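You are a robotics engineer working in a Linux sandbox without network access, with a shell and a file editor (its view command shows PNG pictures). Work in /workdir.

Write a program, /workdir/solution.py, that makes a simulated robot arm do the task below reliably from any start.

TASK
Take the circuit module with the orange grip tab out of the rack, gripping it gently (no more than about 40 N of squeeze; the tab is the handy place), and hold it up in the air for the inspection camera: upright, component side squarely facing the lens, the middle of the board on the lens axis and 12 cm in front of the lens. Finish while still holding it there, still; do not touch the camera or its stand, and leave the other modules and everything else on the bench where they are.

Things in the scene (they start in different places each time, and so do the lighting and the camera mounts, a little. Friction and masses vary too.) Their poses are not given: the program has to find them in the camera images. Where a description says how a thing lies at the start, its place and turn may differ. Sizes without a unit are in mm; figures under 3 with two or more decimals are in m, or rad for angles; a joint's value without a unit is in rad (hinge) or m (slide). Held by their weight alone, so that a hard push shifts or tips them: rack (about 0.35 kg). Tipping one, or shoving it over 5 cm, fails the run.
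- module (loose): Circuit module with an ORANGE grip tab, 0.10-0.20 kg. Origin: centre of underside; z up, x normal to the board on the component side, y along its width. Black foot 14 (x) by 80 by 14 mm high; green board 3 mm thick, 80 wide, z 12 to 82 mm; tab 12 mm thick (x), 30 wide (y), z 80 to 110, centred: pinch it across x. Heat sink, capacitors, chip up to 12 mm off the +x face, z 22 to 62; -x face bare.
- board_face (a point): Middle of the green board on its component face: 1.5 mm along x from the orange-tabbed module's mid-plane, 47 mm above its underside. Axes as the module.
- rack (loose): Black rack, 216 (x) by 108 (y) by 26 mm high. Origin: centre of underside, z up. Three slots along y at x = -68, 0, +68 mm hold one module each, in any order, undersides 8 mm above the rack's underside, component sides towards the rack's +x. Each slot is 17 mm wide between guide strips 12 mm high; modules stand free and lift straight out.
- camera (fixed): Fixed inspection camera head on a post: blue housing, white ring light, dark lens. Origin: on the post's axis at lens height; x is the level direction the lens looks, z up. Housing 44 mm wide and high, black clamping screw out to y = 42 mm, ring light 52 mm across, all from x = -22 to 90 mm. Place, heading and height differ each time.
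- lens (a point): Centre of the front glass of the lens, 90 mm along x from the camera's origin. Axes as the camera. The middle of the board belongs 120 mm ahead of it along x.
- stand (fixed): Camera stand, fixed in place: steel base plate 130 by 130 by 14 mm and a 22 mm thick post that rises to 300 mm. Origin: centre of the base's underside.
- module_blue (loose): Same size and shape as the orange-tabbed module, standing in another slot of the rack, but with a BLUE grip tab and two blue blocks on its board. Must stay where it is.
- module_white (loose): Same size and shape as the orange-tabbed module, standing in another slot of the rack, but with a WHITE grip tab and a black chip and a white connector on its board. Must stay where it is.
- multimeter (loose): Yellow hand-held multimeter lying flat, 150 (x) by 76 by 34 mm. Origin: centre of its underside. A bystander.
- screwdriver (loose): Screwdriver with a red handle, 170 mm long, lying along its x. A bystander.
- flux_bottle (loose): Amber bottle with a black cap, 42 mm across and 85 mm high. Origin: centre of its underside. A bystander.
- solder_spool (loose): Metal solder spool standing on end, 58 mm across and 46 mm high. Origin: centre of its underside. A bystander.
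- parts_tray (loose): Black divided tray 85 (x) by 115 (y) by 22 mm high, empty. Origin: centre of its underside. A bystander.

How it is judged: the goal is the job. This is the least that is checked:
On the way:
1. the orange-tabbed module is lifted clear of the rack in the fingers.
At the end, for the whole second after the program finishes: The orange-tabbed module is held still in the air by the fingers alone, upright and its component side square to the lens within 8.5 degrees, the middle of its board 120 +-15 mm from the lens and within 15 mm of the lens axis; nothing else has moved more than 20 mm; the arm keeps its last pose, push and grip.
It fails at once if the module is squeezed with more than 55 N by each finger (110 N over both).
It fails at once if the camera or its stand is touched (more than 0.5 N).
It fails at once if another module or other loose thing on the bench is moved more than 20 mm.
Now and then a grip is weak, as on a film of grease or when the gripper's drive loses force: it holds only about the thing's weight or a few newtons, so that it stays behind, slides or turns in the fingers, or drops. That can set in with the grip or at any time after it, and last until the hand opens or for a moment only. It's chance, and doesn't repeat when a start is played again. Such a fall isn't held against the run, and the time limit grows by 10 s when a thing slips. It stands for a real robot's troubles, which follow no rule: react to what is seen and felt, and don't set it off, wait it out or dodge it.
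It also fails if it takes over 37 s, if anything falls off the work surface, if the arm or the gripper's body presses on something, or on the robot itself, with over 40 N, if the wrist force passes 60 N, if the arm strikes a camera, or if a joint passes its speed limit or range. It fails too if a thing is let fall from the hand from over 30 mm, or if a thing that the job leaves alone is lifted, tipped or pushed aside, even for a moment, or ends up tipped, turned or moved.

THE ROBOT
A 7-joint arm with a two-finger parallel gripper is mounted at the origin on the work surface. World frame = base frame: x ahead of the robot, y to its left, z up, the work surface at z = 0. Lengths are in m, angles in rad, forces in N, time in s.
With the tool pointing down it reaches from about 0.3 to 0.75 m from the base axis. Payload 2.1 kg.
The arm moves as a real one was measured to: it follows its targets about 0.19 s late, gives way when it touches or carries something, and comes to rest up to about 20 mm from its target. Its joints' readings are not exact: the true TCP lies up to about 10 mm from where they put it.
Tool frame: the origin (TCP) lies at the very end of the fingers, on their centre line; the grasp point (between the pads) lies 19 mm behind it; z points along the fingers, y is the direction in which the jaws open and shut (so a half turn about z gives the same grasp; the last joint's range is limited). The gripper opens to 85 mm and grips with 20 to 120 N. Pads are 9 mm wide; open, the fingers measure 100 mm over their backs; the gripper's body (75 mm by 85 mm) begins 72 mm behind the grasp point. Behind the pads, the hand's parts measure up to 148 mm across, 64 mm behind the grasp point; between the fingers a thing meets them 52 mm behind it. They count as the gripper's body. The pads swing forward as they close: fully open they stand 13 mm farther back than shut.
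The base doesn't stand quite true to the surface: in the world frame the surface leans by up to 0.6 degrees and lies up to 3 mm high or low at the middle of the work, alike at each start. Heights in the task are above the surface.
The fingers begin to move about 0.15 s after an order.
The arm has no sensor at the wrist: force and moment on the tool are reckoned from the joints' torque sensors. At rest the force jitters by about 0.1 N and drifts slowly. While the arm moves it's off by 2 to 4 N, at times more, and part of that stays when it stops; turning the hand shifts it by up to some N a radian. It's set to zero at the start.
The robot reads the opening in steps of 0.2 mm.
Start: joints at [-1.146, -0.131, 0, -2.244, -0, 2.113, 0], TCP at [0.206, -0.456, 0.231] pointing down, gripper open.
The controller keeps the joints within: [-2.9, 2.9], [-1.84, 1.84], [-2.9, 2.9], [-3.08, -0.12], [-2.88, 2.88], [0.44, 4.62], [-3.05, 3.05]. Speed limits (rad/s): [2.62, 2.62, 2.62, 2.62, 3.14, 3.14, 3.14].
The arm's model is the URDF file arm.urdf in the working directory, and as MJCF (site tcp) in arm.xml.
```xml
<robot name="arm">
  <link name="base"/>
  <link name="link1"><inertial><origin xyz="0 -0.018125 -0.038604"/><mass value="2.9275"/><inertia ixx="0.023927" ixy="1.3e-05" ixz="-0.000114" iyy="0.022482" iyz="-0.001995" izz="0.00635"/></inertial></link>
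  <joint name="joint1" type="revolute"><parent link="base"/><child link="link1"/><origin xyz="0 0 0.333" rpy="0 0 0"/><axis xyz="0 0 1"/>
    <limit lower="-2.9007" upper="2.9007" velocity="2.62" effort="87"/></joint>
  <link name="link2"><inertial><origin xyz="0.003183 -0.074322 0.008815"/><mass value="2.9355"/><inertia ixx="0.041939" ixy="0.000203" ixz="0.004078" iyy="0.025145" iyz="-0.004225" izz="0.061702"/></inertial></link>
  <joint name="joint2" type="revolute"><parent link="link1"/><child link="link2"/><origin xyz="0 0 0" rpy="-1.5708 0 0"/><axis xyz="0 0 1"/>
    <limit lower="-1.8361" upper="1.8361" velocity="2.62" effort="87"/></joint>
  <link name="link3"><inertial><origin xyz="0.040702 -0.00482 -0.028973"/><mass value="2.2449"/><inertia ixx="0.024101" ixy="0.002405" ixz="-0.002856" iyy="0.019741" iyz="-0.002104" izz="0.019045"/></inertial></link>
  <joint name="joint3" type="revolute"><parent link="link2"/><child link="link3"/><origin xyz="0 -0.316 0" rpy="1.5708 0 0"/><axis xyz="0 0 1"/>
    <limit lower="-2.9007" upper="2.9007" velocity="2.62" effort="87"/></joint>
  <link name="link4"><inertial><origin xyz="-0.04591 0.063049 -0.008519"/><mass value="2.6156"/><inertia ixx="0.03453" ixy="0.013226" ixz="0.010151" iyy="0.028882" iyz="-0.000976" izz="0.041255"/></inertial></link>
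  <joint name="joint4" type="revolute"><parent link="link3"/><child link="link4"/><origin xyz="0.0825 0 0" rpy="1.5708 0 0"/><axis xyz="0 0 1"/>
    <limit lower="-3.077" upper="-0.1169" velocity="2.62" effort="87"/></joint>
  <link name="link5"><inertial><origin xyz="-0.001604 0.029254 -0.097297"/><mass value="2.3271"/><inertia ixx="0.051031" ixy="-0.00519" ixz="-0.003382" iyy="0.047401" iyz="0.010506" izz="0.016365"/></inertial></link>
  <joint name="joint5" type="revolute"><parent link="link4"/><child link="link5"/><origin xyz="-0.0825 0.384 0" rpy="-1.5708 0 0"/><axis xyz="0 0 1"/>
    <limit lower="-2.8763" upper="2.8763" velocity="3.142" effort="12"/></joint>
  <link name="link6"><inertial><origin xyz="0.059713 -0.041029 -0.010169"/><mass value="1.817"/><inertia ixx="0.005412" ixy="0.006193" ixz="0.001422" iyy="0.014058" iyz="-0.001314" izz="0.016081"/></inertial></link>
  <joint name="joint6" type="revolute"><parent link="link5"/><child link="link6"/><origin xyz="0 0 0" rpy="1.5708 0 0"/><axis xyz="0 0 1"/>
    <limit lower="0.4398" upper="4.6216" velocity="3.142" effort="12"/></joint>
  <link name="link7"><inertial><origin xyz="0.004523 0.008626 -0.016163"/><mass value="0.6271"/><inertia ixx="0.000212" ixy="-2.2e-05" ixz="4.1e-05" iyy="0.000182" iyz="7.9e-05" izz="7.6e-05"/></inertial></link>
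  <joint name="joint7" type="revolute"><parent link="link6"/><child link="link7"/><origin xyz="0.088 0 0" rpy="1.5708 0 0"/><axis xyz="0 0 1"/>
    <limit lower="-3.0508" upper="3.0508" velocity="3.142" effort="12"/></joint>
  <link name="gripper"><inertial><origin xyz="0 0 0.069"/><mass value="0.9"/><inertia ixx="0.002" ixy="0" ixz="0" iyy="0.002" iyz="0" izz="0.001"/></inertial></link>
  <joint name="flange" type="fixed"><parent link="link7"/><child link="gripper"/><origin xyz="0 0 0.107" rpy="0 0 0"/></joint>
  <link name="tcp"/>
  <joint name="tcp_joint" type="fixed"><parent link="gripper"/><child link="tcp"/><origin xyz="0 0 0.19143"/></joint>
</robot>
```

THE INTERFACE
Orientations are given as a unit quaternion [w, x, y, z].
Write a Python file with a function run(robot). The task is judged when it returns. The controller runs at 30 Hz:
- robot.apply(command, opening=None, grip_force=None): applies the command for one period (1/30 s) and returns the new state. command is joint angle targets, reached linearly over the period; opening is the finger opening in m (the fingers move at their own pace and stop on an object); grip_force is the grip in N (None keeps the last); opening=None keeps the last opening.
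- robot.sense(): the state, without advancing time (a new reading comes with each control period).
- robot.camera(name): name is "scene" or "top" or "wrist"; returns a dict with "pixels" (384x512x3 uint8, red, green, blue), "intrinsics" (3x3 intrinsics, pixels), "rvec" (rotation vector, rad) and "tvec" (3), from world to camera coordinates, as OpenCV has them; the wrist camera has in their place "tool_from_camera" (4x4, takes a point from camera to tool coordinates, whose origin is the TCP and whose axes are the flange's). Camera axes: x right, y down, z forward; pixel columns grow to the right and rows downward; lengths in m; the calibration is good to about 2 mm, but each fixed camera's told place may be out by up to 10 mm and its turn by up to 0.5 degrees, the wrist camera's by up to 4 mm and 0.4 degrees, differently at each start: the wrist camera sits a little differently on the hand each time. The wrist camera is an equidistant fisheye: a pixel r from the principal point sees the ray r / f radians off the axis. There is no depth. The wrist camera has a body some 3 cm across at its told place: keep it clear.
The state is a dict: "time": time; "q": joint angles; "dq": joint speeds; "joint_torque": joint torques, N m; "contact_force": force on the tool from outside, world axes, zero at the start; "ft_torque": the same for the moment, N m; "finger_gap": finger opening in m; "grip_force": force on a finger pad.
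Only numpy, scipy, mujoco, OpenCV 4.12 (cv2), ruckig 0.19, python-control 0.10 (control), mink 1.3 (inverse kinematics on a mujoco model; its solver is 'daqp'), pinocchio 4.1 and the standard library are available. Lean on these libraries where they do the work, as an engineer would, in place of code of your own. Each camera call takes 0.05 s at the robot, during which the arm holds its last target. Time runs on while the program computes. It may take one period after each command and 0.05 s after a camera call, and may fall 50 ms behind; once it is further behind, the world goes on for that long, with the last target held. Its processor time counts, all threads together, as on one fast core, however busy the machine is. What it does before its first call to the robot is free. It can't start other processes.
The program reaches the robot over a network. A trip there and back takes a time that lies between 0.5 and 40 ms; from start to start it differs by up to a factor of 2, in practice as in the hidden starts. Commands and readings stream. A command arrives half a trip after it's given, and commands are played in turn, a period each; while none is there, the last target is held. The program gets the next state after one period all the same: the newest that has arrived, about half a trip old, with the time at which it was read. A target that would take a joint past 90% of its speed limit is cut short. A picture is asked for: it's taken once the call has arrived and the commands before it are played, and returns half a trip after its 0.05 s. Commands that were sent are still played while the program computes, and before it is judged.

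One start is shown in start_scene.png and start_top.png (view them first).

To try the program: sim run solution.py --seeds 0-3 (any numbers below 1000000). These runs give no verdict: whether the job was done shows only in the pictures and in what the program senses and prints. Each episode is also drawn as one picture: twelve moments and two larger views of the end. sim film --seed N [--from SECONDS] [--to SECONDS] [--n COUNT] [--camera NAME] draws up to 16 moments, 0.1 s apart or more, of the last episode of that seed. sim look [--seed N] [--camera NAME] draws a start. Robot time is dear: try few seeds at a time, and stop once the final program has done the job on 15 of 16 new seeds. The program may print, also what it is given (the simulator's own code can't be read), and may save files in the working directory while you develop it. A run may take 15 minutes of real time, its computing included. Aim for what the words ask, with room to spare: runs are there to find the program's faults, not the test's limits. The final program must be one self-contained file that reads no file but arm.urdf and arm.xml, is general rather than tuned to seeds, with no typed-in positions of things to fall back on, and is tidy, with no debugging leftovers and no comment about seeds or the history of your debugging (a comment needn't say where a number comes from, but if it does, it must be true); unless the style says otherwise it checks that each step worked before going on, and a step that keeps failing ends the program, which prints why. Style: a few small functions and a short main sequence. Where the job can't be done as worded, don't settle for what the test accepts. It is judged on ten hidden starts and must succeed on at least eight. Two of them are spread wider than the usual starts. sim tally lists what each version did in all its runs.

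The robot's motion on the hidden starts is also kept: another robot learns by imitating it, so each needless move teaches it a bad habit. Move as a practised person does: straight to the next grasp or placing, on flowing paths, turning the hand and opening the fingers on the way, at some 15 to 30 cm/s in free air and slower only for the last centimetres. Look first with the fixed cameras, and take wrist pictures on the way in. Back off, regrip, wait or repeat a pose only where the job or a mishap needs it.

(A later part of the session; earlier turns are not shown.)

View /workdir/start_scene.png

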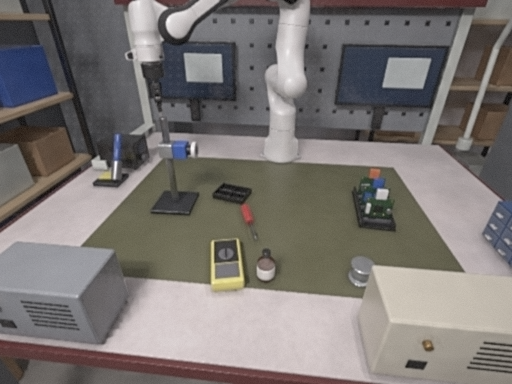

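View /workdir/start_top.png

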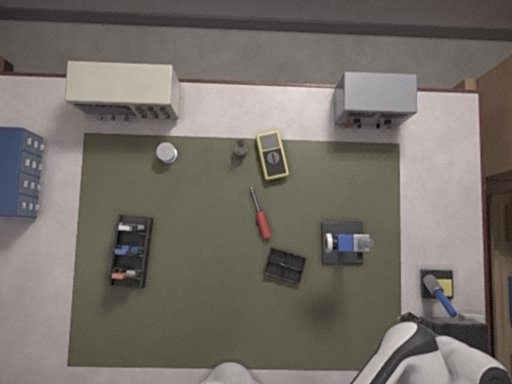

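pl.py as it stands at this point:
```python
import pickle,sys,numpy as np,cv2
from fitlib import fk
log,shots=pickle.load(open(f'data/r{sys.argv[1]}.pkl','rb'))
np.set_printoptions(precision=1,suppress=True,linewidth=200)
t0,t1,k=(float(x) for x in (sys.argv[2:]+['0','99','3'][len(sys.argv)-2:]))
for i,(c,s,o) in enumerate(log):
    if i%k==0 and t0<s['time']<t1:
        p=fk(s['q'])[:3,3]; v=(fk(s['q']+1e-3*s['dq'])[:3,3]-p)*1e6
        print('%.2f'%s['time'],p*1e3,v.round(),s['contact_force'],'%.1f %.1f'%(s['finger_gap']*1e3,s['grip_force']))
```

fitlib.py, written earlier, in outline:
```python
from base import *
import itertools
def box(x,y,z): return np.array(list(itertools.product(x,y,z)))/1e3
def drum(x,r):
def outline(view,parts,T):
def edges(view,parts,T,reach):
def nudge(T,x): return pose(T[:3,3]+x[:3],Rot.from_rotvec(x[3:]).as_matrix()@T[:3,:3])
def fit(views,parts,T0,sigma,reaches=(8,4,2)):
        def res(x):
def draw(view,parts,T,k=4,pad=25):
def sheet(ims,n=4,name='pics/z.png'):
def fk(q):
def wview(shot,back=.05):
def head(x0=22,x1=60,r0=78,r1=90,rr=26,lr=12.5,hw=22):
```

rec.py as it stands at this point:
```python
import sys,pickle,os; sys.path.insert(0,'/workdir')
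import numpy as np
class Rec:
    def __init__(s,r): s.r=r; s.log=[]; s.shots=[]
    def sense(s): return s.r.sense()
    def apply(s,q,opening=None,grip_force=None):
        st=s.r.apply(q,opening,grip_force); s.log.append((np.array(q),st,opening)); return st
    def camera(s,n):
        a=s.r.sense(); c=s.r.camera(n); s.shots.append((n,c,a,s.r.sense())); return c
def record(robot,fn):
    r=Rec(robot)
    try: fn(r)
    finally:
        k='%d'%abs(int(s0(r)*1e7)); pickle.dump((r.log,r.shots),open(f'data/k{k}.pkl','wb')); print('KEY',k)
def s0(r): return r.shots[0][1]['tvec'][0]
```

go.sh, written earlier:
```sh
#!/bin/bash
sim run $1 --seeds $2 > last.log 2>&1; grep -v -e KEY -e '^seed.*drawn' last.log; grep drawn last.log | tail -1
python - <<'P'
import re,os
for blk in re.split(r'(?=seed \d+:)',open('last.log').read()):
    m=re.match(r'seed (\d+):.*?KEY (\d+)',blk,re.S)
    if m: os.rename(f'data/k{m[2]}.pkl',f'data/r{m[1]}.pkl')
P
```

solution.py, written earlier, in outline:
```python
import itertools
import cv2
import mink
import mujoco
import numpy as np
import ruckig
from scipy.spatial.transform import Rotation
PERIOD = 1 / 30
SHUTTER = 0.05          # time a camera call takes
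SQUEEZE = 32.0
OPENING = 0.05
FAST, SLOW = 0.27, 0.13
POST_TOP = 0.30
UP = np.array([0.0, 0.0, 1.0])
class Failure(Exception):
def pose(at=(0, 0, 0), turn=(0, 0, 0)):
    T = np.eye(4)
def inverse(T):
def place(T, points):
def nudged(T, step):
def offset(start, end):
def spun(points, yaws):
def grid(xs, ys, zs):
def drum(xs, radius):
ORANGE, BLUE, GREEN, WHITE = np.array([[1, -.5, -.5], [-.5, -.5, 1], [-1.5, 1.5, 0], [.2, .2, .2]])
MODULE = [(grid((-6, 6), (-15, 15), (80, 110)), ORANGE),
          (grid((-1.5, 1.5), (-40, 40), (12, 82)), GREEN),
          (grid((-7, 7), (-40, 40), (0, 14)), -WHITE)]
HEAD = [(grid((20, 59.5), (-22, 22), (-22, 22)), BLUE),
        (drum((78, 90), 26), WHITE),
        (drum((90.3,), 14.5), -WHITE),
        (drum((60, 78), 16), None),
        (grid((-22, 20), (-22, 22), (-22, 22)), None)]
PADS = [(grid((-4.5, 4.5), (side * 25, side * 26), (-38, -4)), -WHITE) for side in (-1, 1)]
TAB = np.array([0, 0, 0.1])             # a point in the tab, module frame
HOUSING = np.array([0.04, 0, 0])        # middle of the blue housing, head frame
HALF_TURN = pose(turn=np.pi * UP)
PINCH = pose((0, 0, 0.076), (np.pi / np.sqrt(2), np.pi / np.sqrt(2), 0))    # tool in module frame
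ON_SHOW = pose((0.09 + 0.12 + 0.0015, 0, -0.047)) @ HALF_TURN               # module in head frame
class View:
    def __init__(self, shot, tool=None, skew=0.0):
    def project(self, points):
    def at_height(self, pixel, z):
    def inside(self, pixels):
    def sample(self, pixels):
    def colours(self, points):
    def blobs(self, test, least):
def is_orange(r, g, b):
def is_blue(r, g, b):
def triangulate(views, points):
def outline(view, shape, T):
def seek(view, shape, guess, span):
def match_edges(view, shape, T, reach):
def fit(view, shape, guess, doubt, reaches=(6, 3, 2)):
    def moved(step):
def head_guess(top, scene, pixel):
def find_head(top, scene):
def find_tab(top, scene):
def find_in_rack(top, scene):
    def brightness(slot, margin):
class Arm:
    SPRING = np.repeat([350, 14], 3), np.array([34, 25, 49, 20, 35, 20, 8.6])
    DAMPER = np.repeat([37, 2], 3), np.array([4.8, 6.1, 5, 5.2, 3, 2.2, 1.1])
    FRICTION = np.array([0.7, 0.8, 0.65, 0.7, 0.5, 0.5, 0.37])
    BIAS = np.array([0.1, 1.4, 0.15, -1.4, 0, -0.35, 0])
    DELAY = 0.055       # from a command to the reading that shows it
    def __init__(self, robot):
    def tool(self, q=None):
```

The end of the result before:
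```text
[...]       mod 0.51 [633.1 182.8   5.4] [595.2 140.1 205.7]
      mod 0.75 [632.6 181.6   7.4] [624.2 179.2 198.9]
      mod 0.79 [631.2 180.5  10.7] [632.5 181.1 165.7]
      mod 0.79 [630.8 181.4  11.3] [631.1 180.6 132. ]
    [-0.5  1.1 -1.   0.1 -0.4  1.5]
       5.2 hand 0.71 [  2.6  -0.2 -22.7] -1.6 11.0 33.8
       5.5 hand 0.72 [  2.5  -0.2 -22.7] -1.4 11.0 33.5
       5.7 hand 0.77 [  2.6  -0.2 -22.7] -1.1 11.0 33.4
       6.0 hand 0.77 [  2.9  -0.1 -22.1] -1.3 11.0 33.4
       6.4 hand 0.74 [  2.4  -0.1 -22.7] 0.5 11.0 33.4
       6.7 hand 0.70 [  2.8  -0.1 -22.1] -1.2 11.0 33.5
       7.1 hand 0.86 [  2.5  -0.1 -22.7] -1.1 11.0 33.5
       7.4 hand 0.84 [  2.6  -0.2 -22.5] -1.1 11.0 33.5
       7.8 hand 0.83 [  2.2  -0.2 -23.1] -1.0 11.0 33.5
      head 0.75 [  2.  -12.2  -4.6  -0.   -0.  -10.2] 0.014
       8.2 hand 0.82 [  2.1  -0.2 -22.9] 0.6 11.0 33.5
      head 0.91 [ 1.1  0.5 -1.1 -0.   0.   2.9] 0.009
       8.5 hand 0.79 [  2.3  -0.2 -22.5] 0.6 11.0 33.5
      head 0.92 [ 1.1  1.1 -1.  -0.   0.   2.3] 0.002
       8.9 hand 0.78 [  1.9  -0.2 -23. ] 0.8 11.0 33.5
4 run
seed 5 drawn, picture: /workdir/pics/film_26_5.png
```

```bash
cd /workdir; python pl.py 2 4.7 6.1 1; python pl.py 4 5.3 6.1 1; python pl.py 1 2.5 9.5 3
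```

```text
4.72 [597.1 246.9  90. ] [ 0.  2. -3.] [-1.2  1.   1.2] 49.9 0.0
4.75 [597.1 247.   89.9] [3. 3. 1.] [-1.6  1.2  1.3] 49.9 0.0
4.78 [597.2 247.1  90. ] [1. 4. 0.] [-1.   1.2  1.2] 49.9 0.0
4.82 [597.2 247.2  90. ] [-1.  3. -0.] [-0.9  1.2  1.2] 49.9 0.0
4.85 [597.2 247.3  90. ] [-2.  3. -0.] [-0.9  1.1  1.2] 49.9 0.0
4.88 [597.1 247.3  90. ] [-3.  2. -2.] [-0.6  1.   1.4] 49.9 0.0
4.92 [597.  247.4  89.9] [-4.  1. -3.] [-0.9  1.   1.3] 49.9 0.0
4.95 [596.9 247.4  89.8] [-4. -0. -4.] [-1.1  1.1  1.2] 48.6 0.0
4.98 [596.7 247.4  89.6] [-3.  1. -4.] [-0.9  1.1  1. ] 44.0 0.0
5.02 [596.6 247.4  89.5] [-3.  0. -5.] [-1.   2.   0.7] 39.0 0.0
5.05 [596.5 247.4  89.3] [-2. -0. -5.] [-1.2  1.5  0.9] 34.1 0.0
5.08 [596.5 247.4  89.2] [-1.  1. -4.] [-0.9  1.5  0.7] 29.1 0.0
5.12 [596.5 247.5  89. ] [-0.  0. -4.] [-1.1  1.3  0.8] 24.2 0.0
5.15 [596.5 247.5  88.9] [ 0. -1. -3.] [-1.1  1.2  1. ] 19.0 0.0
5.18 [596.5 247.5  88.9] [ 1.  1. -2.] [-1.   1.3  1. ] 14.1 0.0
5.22 [596.8 247.6  89. ] [10. 14.  9.] [-1.8  0.7  1.6] 11.0 33.4
5.25 [597.1 247.7  89.1] [-3.  3. -7.] [-2.2  1.7  0.5] 11.0 33.5
5.28 [597.1 247.9  89. ] [-3.  2. -0.] [-2.4  0.7  1.2] 11.0 33.5
5.38 [597.  247.9  89. ] [ 0.  1. -0.] [-2.4  1.1  1.9] 11.0 33.6
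5.41 [597.1 247.9  89. ] [1. 2. 0.] [-2.   1.2  1.4] 11.0 33.6
5.44 [597.1 247.9  89. ] [1. 0. 0.] [-1.9  1.4  1.2] 11.0 33.2
5.47 [597.1 247.9  89. ] [1. 2. 1.] [-2.2  1.3  1.5] 11.5 13.9
5.51 [597.1 248.   89.1] [1. 1. 2.] [-2.5  1.1 -0.2] 11.5 13.7
5.54 [597.1 248.   89.2] [-0.  1.  7.] [-2.6  1.2 -0.5] 11.7 12.6
5.58 [597.1 248.   89.6] [-1. -1. 18.] [-2.4  1.5 -0.9] 11.7 12.3
5.66 [596.9 248.   93.1] [-2. -0. 70.] [-1.8  1.2 -3.5] 10.7 38.9
5.69 [596.9 247.9  95.7] [ 3.  2. 87.] [-2.   1.7 -2.9] 10.7 39.0
5.72 [597.1 248.   98.9] [  1.   1. 102.] [-1.4  1.5 -3.3] 10.7 39.0
5.76 [597.1 248.  102.9] [ -2.   0. 133.] [-2.2  1.6 -4. ] 10.7 39.0
5.79 [597.1 248.  107.8] [  4.   2. 167.] [-2.5  2.2 -4.2] 10.7 39.0
5.83 [597.2 248.1 113.7] [  5.   2. 188.] [-2.2  0.9 -2.6] 10.7 39.0
5.86 [597.4 248.1 120.2] [  5.   2. 203.] [-1.6  1.5 -3.7] 10.7 39.0
5.94 [597.6 248.2 138.3] [  1.   0. 232.] [-1.2  2.5 -2.9] 10.7 39.0
5.97 [597.6 248.3 145.9] [  5.   3. 229.] [-2.5  1.3 -2.2] 10.7 39.0
6.01 [597.7 248.4 153.4] [ -2.  -0. 219.] [-1.4  2.8 -2.6] 10.7 39.0
6.04 [597.5 248.3 160.6] [ -6.  -2. 214.] [-2.3  2.3 -3.1] 10.7 39.0
6.08 [597.3 248.2 167.7] [ -7.  -1. 209.] [-2.2  2.4 -2.3] 10.7 39.0
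5.39 [552.8  94.4 138. ] [  3.   0. 234.] [ 6.7  2.1 -2.8] 11.0 33.3
5.42 [553.   94.4 145.7] [  8.   1. 229.] [ 6.9  2.2 -0.9] 11.0 33.3
5.46 [553.2  94.4 153.1] [  2.   1. 214.] [ 7.5  1.6 -0.7] 11.0 33.3
5.49 [553.   94.4 160.1] [ -8.  -1. 208.] [ 7.2  2.1 -2.4] 11.0 33.3
5.53 [552.8  94.4 167. ] [ -7.  -2. 203.] [ 6.3  1.2 -2.6] 11.0 33.3
5.56 [552.5  94.3 173.6] [ -9.  -1. 195.] [ 7.   3.4 -2.8] 11.0 33.3
5.59 [552.2  94.3 180. ] [ -8.  -1. 186.] [ 6.7  2.4 -2.4] 11.0 33.3
5.69 [551.5  94.2 197. ] [ -4.   1. 159.] [ 7.7  1.9 -1.8] 11.7 12.5
5.72 [551.5  94.3 202. ] [  3.   1. 142.] [ 6.5  2.1 -1.1] 11.7 11.2
5.76 [551.6  94.3 206.4] [  2.   1. 122.] [ 6.3  2.6 -2.8] 10.9 38.9
5.79 [551.6  94.3 210.2] [  4.   0. 103.] [ 6.5  2.4 -1.4] 10.9 38.9
5.83 [551.8  94.2 213.1] [ 4. -5. 71.] [ 7.1  1.9 -0.7] 10.9 38.9
5.86 [551.9  93.9 215.1] [ -0. -13.  53.] [ 8.1  2.  -1.5] 10.9 38.9
5.89 [551.8  93.3 216.7] [ -2. -25.  39.] [ 6.3  2.9 -1.5] 10.9 38.9
5.92 [551.7  92.1 217.8] [ -3. -43.  29.] [ 6.1  3.4 -2.2] 10.9 38.9
5.96 [551.6  90.3 218.7] [ -6. -66.  22.] [ 6.8  3.8 -2. ] 10.9 38.9
6.05 [551.7  80.8 220.6] [   4. -146.   18.] [ 7.6  4.3 -1.5] 10.9 38.9
6.08 [551.8  75.8 221.1] [   3. -158.   17.] [ 7.   3.5 -1.4] 10.9 38.9
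2.57 [452.1  26.2 208.8] [123. 248. -10.] [-2.4  6.7 -0.4] 49.9 0.0
2.67 [464.4  50.6 207.9] [123. 241. -10.] [-3.7  7.1  0.1] 49.9 0.0
2.77 [476.8  74.3 207. ] [126. 232. -10.] [-4.6  7.6  0.6] 49.9 0.0
2.87 [489.1  96.5 206. ] [117. 209. -12.] [-4.3  7.4  0.7] 49.9 0.0
3.02 [504.3 124.4 204.2] [ 78. 152. -17.] [-3.8  7.5  1.4] 49.9 0.0
3.12 [510.7 135.2 200.9] [ 52.  68. -51.] [-4.2  8.1  1.2] 49.9 0.0
3.27 [519.8 139.5 187.1] [  50.    1. -118.] [-4.8  8.   1.7] 49.9 0.0
3.38 [524.7 138.8 174.7] [  36.  -21. -129.] [-4.4  8.5  1.5] 49.9 0.0
3.52 [526.8 136.5 155.5] [  -3.   -2. -133.] [-2.8  8.3  1.5] 49.9 0.0
3.62 [525.9 136.2 142.7] [  -8.   -2. -121.] [-4.1  7.5  0.3] 49.9 0.0
3.73 [525.3 136.  131.7] [  -4.   -0. -104.] [-4.3  8.7  0.8] 49.9 0.0
3.88 [525.  136.  115.3] [  -1.   -1. -113.] [-4.9  8.1  2. ] 49.9 0.0
3.98 [525.1 136.  103.8] [  -1.    0. -111.] [-5.3  7.7  0.8] 49.9 0.0
4.08 [525.1 136.   94.3] [ -0.   0. -74.] [-4.5  9.2 -0.2] 49.9 0.0
4.17 [525.1 136.3  89.6] [  1.   6. -21.] [-4.5  7.9  1. ] 49.9 0.0
4.28 [525.1 136.9  88.9] [3. 8. 1.] [-4.7  7.5  1.2] 49.9 0.0
4.38 [525.2 137.3  89. ] [-1.  1. -1.] [-5.5  7.9  0.5] 49.9 0.0
4.47 [525.  137.3  88.9] [-2.  0. -1.] [-5.5  7.3  0.3] 44.0 0.0
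4.58 [524.8 137.3  88.7] [-2. -1. -1.] [-4.9  7.6  0.3] 29.1 0.0
4.67 [524.7 137.3  88.6] [ 0. -0. -0.] [-5.4  7.3  0.5] 14.1 0.0
4.78 [525.3 137.4  88.7] [-1.  0. -2.] [-5.1  8.2  0.3] 10.9 33.5
4.93 [525.3 137.4  88.7] [1. 0. 0.] [-5.2  7.9  2.3] 10.9 33.8
5.03 [525.4 137.4  89. ] [-2. -1.  7.] [-4.7  7.7 -0.8] 10.9 33.5
5.18 [524.3 137.1  95.5] [-1.  0. 87.] [-5.   8.1 -2.7] 10.9 33.5
5.28 [524.3 137.2 107.7] [  5.   2. 171.] [-4.8  7.8 -4.6] 10.9 33.5
5.43 [525.3 137.4 138.5] [  4.   1. 232.] [-5.3  6.8 -3.4] 10.9 33.5
5.53 [525.5 137.5 160.6] [ -6.  -2. 210.] [-3.8  8.5 -2.7] 10.9 33.5
5.63 [524.7 137.3 180.5] [ -9.  -2. 188.] [-4.5  7.3 -1.9] 10.9 33.5
5.79 [524.1 137.1 206.8] [  2.   1. 136.] [-4.7  7.7 -2. ] 10.9 33.5
5.89 [524.6 136.6 217.1] [  7. -18.  73.] [-5.1  9.3 -2.2] 10.9 33.5
5.99 [525.5 132.5 222.4] [ 11. -65.  36.] [-5.9  9.6 -1.5] 10.9 33.5
6.14 [528.  117.4 226.4] [  21. -121.   21.] [-5.2 10.1 -2.2] 10.9 33.5
6.24 [530.9 102.3 228.4] [  32. -176.   21.] [-4.2 10.1 -1. ] 10.9 33.4
6.34 [533.9  83.4 230.3] [  27. -200.   17.] [-3.9  9.3 -2.1] 10.9 33.4
6.49 [538.   52.  232.6] [  25. -202.   15.] [-1.6  9.4 -1.2] 10.9 33.4
6.59 [540.8  31.6 234.4] [  31. -203.   21.] [-1.6  9.2 -1.5] 10.9 33.4
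6.69 [544.1  11.4 236.5] [  36. -202.   20.] [-1.6  9.9 -1. ] 10.9 33.4
6.84 [549.7 -19.9 238.8] [  34. -204.    9.] [-0.2  9.9 -2.7] 10.9 33.4
6.94 [553.4 -40.6 239.6] [  37. -211.    6.] [ 0.1  9.7 -0.6] 10.9 33.4
7.04 [557.1 -61.6 240.3] [  37. -209.    8.] [ 0.9  8.9 -2.1] 10.9 33.4
7.20 [562.8 -94.7 242.2] [  31. -195.   13.] [ 0.7  7.6 -1.4] 10.9 33.4
7.30 [ 566.2 -114.7  243.9] [  36. -200.   19.] [ 1.2  7.5 -2.6] 10.9 33.4
7.40 [ 569.5 -133.7  245.6] [  30. -179.   15.] [ 2.1  7.4 -1.7] 10.9 33.4
7.55 [ 573.3 -157.3  247.3] [  20. -127.    5.] [ 1.8  5.3 -1.6] 10.9 33.4
7.65 [ 574.8 -166.8  247.4] [ 12. -66.  -0.] [ 2.2  4.6 -1.4] 10.9 33.4
7.75 [ 575.7 -171.1  247.3] [  6. -23.  -1.] [ 2.6  4.9 -0.5] 10.9 33.4
7.90 [ 576.1 -172.6  247.6] [ 1. -4.  5.] [ 2.   5.8 -1.6] 10.9 33.4
8.00 [ 576.6 -174.1  248.5] [ 11. -32.  15.] [ 2.3  6.1 -1.5] 10.9 33.4
8.10 [ 578.5 -179.2  250.6] [ 27. -67.  26.] [ 1.6  5.8 -1.7] 10.9 33.4
8.26 [ 583.6 -190.5  254.8] [ 31. -62.  21.] [ 0.5  4.7 -1.9] 10.9 33.4
8.36 [ 586.4 -195.1  256.7] [ 23. -29.  15.] [ 1.   4.  -1.7] 10.9 33.4
8.46 [ 588.  -196.3  257.6] [8. 3. 5.] [ 0.8  5.4 -2.2] 10.9 33.4
8.61 [ 588.4 -195.8  258. ] [-1. -0. -1.] [ 0.8  5.4 -1.8] 10.9 33.4
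8.71 [ 588.3 -196.1  258. ] [-3. -7. -0.] [ 0.9  5.  -1.7] 10.9 33.4
8.81 [ 588. -197.  258.] [-2. -9.  1.] [ 1.3  5.8 -1.5] 10.9 33.4
8.96 [ 587.8 -197.6  258. ] [1. 0. 1.] [ 0.9  5.5 -1.4] 10.9 33.4
9.06 [ 587.9 -197.6  258.1] [1. 1. 1.] [ 1.3  5.5 -1.4] 10.9 33.4
9.16 [ 587.9 -197.5  258.1] [ 1. -0.  1.] [ 1.4  5.  -1.2] 10.9 33.4
```

```bash
cd /workdir; cat > chk.py <<'E'
import pickle,sys,numpy as np,cv2
from solution import *
from fitlib import fk,sheet
np.set_printoptions(precision=1,suppress=True,linewidth=200)
def draw(view,items,k=6,pad=12):
    im=cv2.resize(view.image[:,:,::-1].clip(0,255).astype(np.uint8),None,fx=k,fy=k,interpolation=cv2.INTER_CUBIC); uv=np.vstack([outline(view,p,T)[1] for p,T in items])
    for u in uv: cv2.circle(im,tuple(((u+.5)*k-.5).round().astype(int).tolist()),1,(0,0,255),-1)
    c=((uv.min(0)+uv.max(0))/2*k).astype(int); r=int(max(np.ptp(uv,axis=0))/2*k+pad*k/2)
    return cv2.resize(cv2.getRectSubPix(im,(2*r,2*r),(float(c[0]),float(c[1]))),(640,640))
if __name__=='__main__':
  ims=[]
  for r in sys.argv[1:]:
    log,shots=pickle.load(open(f'data/r{r}.pkl','rb'))
    head=find_head(View(shots[0][1]),View(shots[1][1])); sc=View(shots[-1][1]); tool=fk(shots[-1][3]['q'])
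    H,q1=fit(sc,HEAD,seek(sc,HEAD,head,10),(.002,.002,.002,0,0,0),(3,2,2))
    M0=H@ON_SHOW; M,q2=fit(sc,MODULE,seek(sc,MODULE,M0,8),(.005,.001,.005,0,0,0),(3,2,2))
    print(r,'board in lens frame (scene cam)',place(inverse(H)@M,[.0015,0,.047])*1e3-[90,0,0],round(q1,2),round(q2,2))
    ims.append(draw(sc,[(HEAD,H),(MODULE,M0)]))
  sheet(ims[:12],3)
E
python chk.py 0 1 2 4 5 3
```

View /workdir/pics/z.png

```text
0 board in lens frame (scene cam) [113.3  -8.4   0.1] 0.86 0.73
1 board in lens frame (scene cam) [117.5 -15.6   0.8] 0.66 0.5
2 board in lens frame (scene cam) [119.9 -28.3   1.3] 0.51 0.63
4 board in lens frame (scene cam) [116.  -24.4   0.2] 0.61 0.31
5 board in lens frame (scene cam) [116.  -11.5   0.3] 0.8 0.44
3 board in lens frame (scene cam) [142.  -20.9   1.2] 0.8 0.64
```

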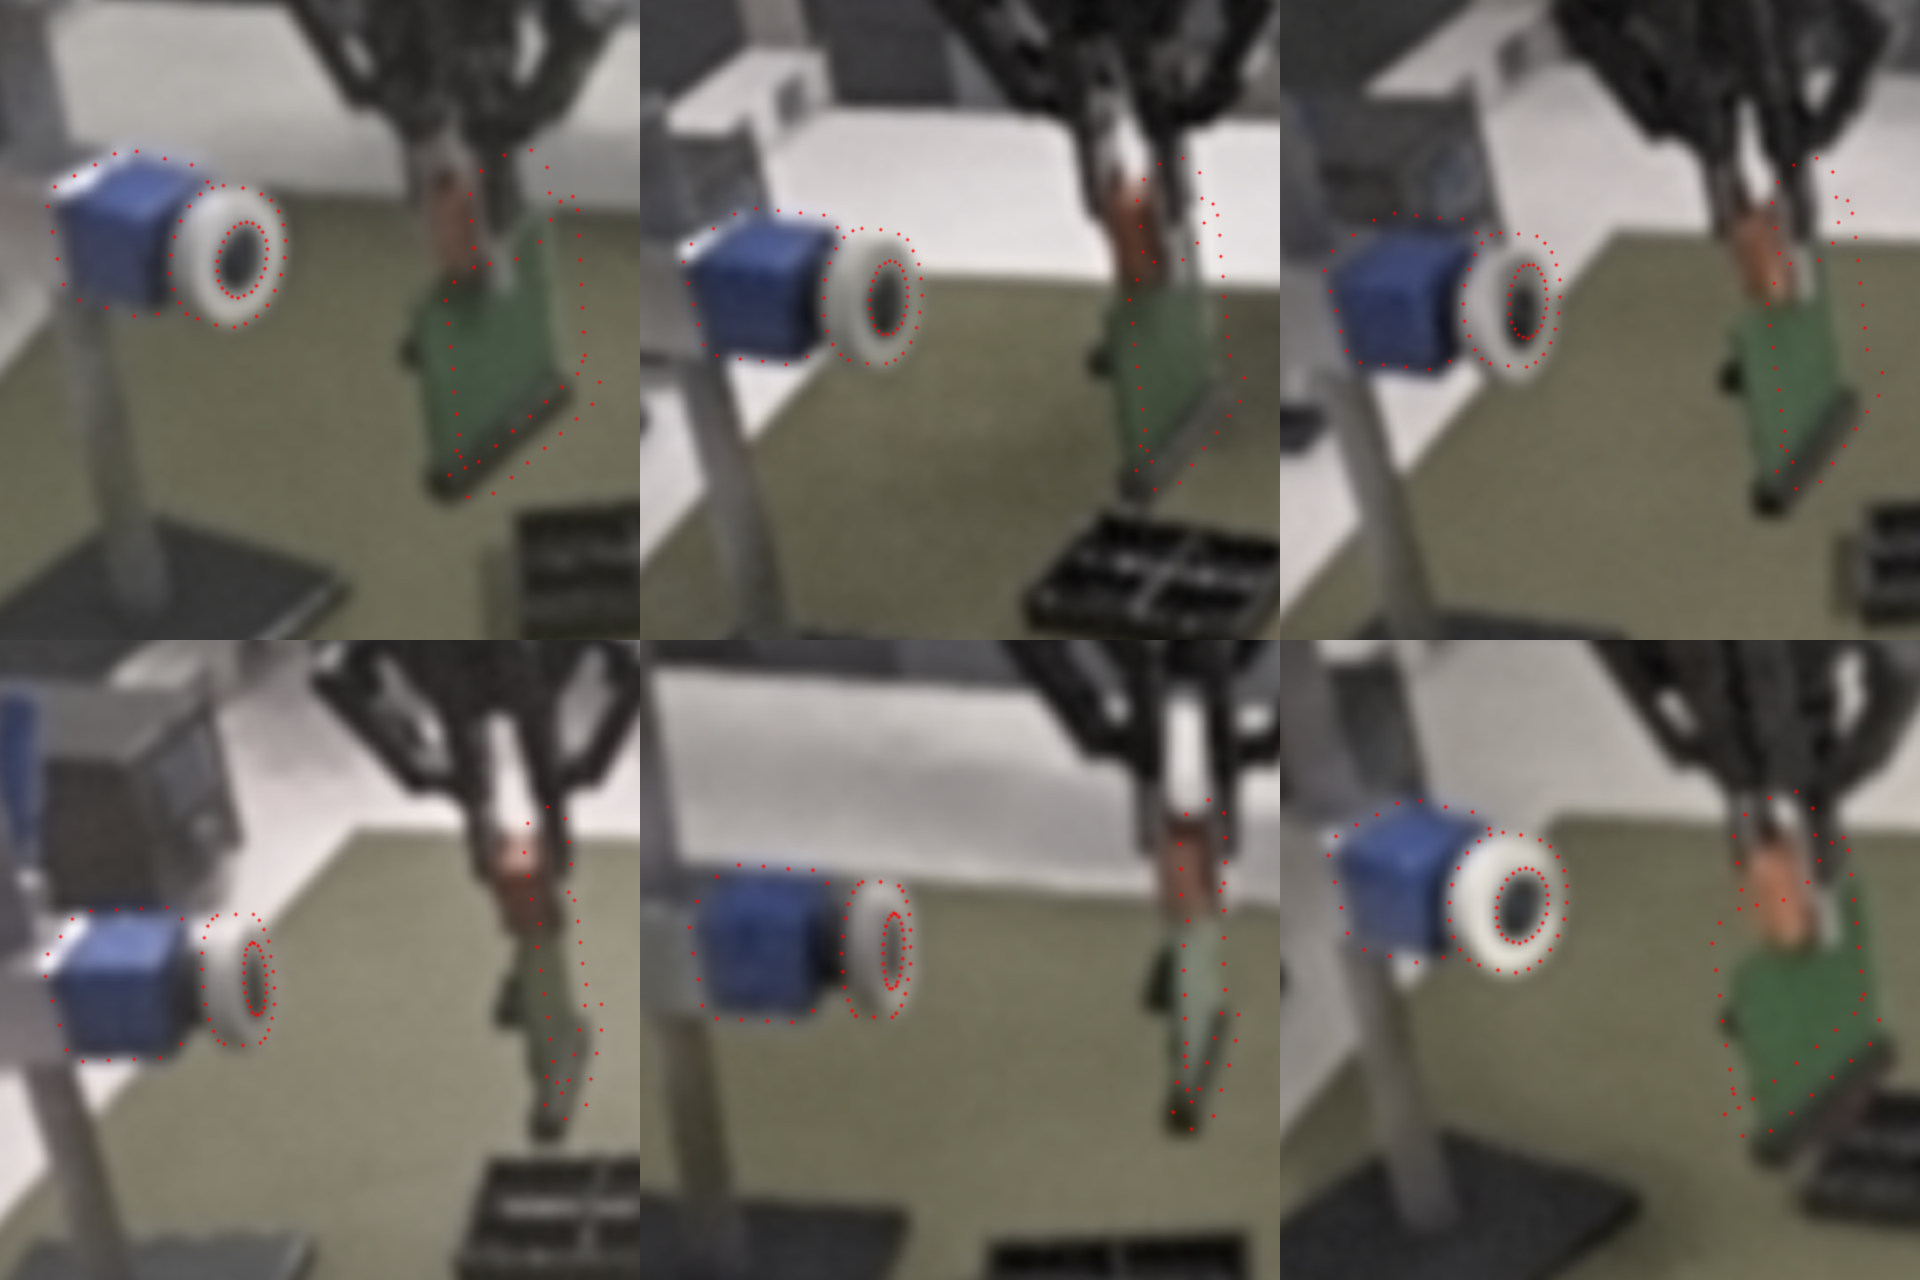

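```bash
cd /workdir; cat > calib.py <<'E'
import sys; sys.path.insert(0,'/workdir')
import rec
from solution import *
def job(robot):
    arm=Arm(robot); top,scene=arm.fixed_views(); head,module=find_head(top,scene),find_in_rack(top,scene)
    def go(T,v=.25):
        arm.move(T,v)
        while arm.strokes: arm.step()
        arm.wait(.3)
    arm.opening=.05; go(raised(module@PINCH,.1)); centre_camera(arm); module=sight_module(arm.wrist_view(),module)
    go(raised(module@PINCH,.05)); module=sight_module(arm.wrist_view(),module); arm.opening=0; arm.wait(.6)
    arm.move(raised(module@PINCH,.018),.012); arm.wait(.3); f0=arm.state['contact_force'][2]
    while arm.strokes:
        arm.step(); f=arm.state['contact_force'][2]-f0
        if f>1: print('touch',round(f,1),round(arm.tool()[2,3]-.110,4))
        if f>4: break
    arm.strokes=[]; arm.goal=arm.tool(arm.plan.q)
    go(raised(module@PINCH,.16))
    for d in [(.1,0,.05),(0,0,0),(-.06,0,.02),(-.06,.06,.1),(-.06,-.04,.12),(0,0,.12),(.03,0,.0)]:
        go(head@pose(d)@ON_SHOW@PINCH); arm.wrist_view(); print(arm.state['time'])
    arm.fixed_views()
def run(robot): rec.record(robot,job)
E
./go.sh calib.py 7,9
```

```text
seed 7: ran (21.63 s, 0.09 s of it while the program computed)
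  peaks (forces smoothed over 0.04 s; joint_speed as a share of its limit): {'wrist_N': 2.01, 'joint_speed': 0.33}
  printed:
    pads [-0.0002  0.0012 -0.    ] 0.7096774193548387
      mod 0.81 [622.8 104.3  11.7] [615.9 112.3 183.4]
      mod 0.88 [622.1 104.7  13.6] [622.6 104.3 137.9]
    touch 5.4 0.0145
    11.2417
    12.825
    14.1833
    15.7
    17.2167
    18.6083
    20.225
seed 9: ran (21.93 s, 0.07 s of it while the program computed)
  peaks (forces smoothed over 0.04 s; joint_speed as a share of its limit): {'wrist_N': 2.46, 'joint_speed': 0.3}
  printed:
    pads [-0.0008 -0.0013 -0.    ] 0.7903225806451613
      mod 0.63 [408.6 216.9  10.9] [413.4 221.  183.4]
      mod 0.62 [408.1 217.1  15. ] [409.1 217.3 137.1]
    touch 1.1 0.0232
    touch 1.2 0.0218
    touch 1.0 0.0179
    touch 1.2 0.0175
    touch 5.0 0.0141
    11.5333
    13.1
    14.4583
    15.9833
    17.5083
    18.9
    20.525
2 run
seed 9 drawn, picture: /workdir/pics/film_28_9.png
```

```bash
cd /workdir; cat > t5.py <<'E'
import pickle,numpy as np
from solution import *
from fitlib import fk,sheet
from chk import draw
from scipy.optimize import least_squares
np.set_printoptions(precision=1,suppress=True,linewidth=200)
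def H(p):
    x0,x1,hw,r0,r1,rr,lr=p
    return [(grid((x0,x1),(-hw,hw),(-hw,hw)),BLUE),(drum((r0,r1),rr),WHITE),(drum((r1+.3,),lr),-WHITE),(drum((x1,r0),15),None),(grid((-22,x0),(-22,22),(-22,22)),None)]
PL=[(grid((-65,65),(-65,65),(0,14)),np.array([-.4,-.4,.4]))]
ims=[]
for r,skew in((7,-.0012),(9,.0013)):
    log,shots=pickle.load(open(f'data/r{r}.pkl','rb'))
    head=find_head(View(shots[0][1]),View(shots[1][1])); print('fixed',head[:3,3]*1e3)
    V=[View(s[1],fk(s[3]['q']),skew) for s in shots[-9:-2]]
    for name,p in(('old',[20,59.5,22,78,90,26,14.5]),('94%',[22,60,20.5,78,89,24.5,13.6])):
      Ts=[]
      for v in V:
        T,q=fit(v,H(p),seek(v,H(p),head,35),(.02,.02,.02,0,0,.05),(8,4,2,2)); P=T.copy();P[2,3]=.006; P,q2=fit(v,PL,seek(v,PL,P,15),(.02,.02,.02,0,0,.05),(6,4,2,2))
        print(name,v.eye*1e3,T[:3,3]*1e3,'lens',place(T,[.09,0,0])*1e3,round(q,2),'plate',P[:3,3]*1e3,round(q2,2),np.degrees(offset(head,T)[5]).round(1),np.degrees(offset(head,P)[5]).round(1)); Ts.append((v,T,q))
    good=[(v,T) for v,T,q in Ts if q>.6]
    print('tri',triangulate([v for v,T in good],[place(T,[.085,0,0]) for v,T in good])[0]*1e3, place(good[0][1],[.085,0,0])*1e3)
    ims+=[draw(v,[(H(p),T)],4,40) for v,T in good[1:4]]
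sheet(ims,3)
E
python t5.py
```

View /workdir/pics/z.png

```text
fixed [ 540.2 -385.8  178. ]
old [529.  -61.3 429.3] [ 544.3 -407.6  175.2] lens [ 565.4 -320.1  175.2] 0.6 plate [ 544.  -406.6    6.8] 0.79 -0.6 -1.0
old [ 507.6 -159.   378.8] [ 544.4 -404.4  173.3] lens [ 565.3 -316.9  173.3] 0.87 plate [ 542.9 -404.3    5.1] 0.76 -0.5 -0.6
old [ 493.9 -217.5  399. ] [ 543.9 -402.7  171.3] lens [ 564.7 -315.1  171.3] 0.95 plate [ 535.5 -401.9    5.8] 0.62 -0.4 -0.3
old [ 435.8 -203.7  479.3] [ 545.8 -404.7  168.4] lens [ 566.3 -317.1  168.4] 0.98 plate [ 536.1 -401.8    9.4] 0.77 -0.3 -0.5
old [ 532.7 -225.8  498.4] [ 541.9 -405.6  166.1] lens [ 562.3 -317.9  166.1] 0.87 plate [ 538.8 -404.3    9.6] 0.71 -0.1 -0.2
old [ 507.7 -158.6  499.8] [ 543.4 -408.1  168. ] lens [ 563.9 -320.5  168. ] 0.98 plate [ 540.2 -405.8    7.5] 0.69 -0.3 -0.9
old [ 514.1 -129.3  379. ] [ 544.5 -405.3  174.2] lens [ 565.4 -317.7  174.2] 0.7 plate [ 543.3 -404.7    5.6] 0.8 -0.5 -0.7
94% [529.  -61.3 429.3] [ 542.7 -392.3  189.3] lens [ 563.6 -304.7  189.3] 0.58 plate [ 538.8 -391.6   27.9] 0.62 -0.5 -1.0
94% [ 507.6 -159.   378.8] [ 541.5 -394.   185.6] lens [ 562.  -306.4  185.6] 0.87 plate [ 542.9 -404.3    5.1] 0.76 -0.2 -0.6
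94% [ 493.9 -217.5  399. ] [ 540.6 -396.6  183.6] lens [ 560.9 -308.9  183.6] 0.93 plate [ 535.5 -401.9    5.7] 0.62 -0.1 -0.3
94% [ 435.8 -203.7  479.3] [ 539.7 -398.1  184.1] lens [ 559.8 -310.4  184.1] 0.93 plate [ 536.1 -401.9    9.2] 0.75 0.0 -0.5
94% [ 532.7 -225.8  498.4] [ 541.4 -400.8  181.2] lens [ 561.3 -313.   181.2] 0.92 plate [ 538.8 -404.3    9.7] 0.71 0.2 -0.1
94% [ 507.7 -158.6  499.8] [ 541.2 -399.1  184.7] lens [ 561.3 -311.4  184.7] 0.93 plate [ 540.3 -405.8    7.5] 0.69 -0.0 -0.9
94% [ 514.1 -129.3  379. ] [ 541.5 -392.6  187. ] lens [ 562.4 -305.1  187. ] 0.69 plate [ 543.3 -404.7    5.6] 0.8 -0.5 -0.8
tri [ 561.9 -317.9  178. ] [ 560.9 -311.3  185.6]
fixed [ 497.6 -429.5  233.8]
old [ 452.1 -110.2  484.5] [ 489.8 -456.1  230.9] lens [ 501.9 -366.9  230.9] 0.39 plate [ 485.6 -452.5    9.2] 0.94 -0.9 -2.3
old [ 440.8 -209.9  434.3] [ 488.4 -451.9  230. ] lens [ 502.1 -363.   230. ] 0.75 plate [ 484.4 -450.5    8.9] 0.83 -2.0 -2.0
old [ 433.3 -269.5  454.4] [ 487.5 -449.9  227.9] lens [ 501.3 -360.9  227.9] 0.94 plate [ 482.5 -448.8   15.9] 0.65 -2.0 -2.0
old [ 373.7 -262.1  534.6] [ 488.4 -452.   223.8] lens [ 502.  -363.   223.8] 0.96 plate [ 479.7 -449.6   18.3] 0.67 -1.9 -2.2
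old [ 472.9 -273.7  554.1] [ 483.9 -452.2  223.6] lens [ 497.6 -363.2  223.6] 0.97 plate [ 477.4 -473.2   25.6] 0.65 -1.9 -1.9
old [ 440.6 -209.6  555.6] [ 485.8 -455.3  224.2] lens [ 499.4 -366.3  224.2] 0.97 plate [ 480.7 -450.3   17.5] 0.77 -1.9 -2.3
old [ 443.3 -179.4  434.4] [ 489.2 -453.3  230.5] lens [ 502.5 -364.3  230.5] 0.58 plate [ 485.3 -451.2    8.2] 0.88 -1.7 -2.1
94% [ 452.1 -110.2  484.5] [ 487.9 -444.2  241.6] lens [ 499.9 -355.   241.6] 0.39 plate [ 485.6 -452.5    9.1] 0.94 -0.9 -2.3
94% [ 440.8 -209.9  434.3] [ 484.9 -441.4  242.8] lens [ 498.5 -352.5  242.8] 0.76 plate [ 484.4 -450.5    8.9] 0.83 -1.9 -2.0
94% [ 433.3 -269.5  454.4] [ 484.5 -444.2  239.7] lens [ 497.8 -355.2  239.7] 0.88 plate [ 482.5 -448.6   16.3] 0.65 -1.7 -2.1
94% [ 373.7 -262.1  534.6] [ 482.6 -446.1  239. ] lens [ 495.8 -357.1  239. ] 0.95 plate [ 479.8 -449.8   17.2] 0.66 -1.6 -2.2
94% [ 472.9 -273.7  554.1] [ 483.  -446.8  239.9] lens [ 496.5 -357.9  239.9] 0.98 plate [ 480.8 -449.6   22.3] 0.65 -1.9 -2.4
94% [ 440.6 -209.6  555.6] [ 483.5 -446.4  241. ] lens [ 496.7 -357.4  241. ] 0.94 plate [ 480.7 -450.2   17.5] 0.77 -1.7 -2.3
94% [ 443.3 -179.4  434.4] [ 485.7 -441.   243.1] lens [ 499.  -351.9  243.1] 0.6 plate [ 485.3 -451.2    8.1] 0.88 -1.7 -2.1
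tri [ 497.4 -363.1  236.2] [ 497.7 -357.4  242.8]
```

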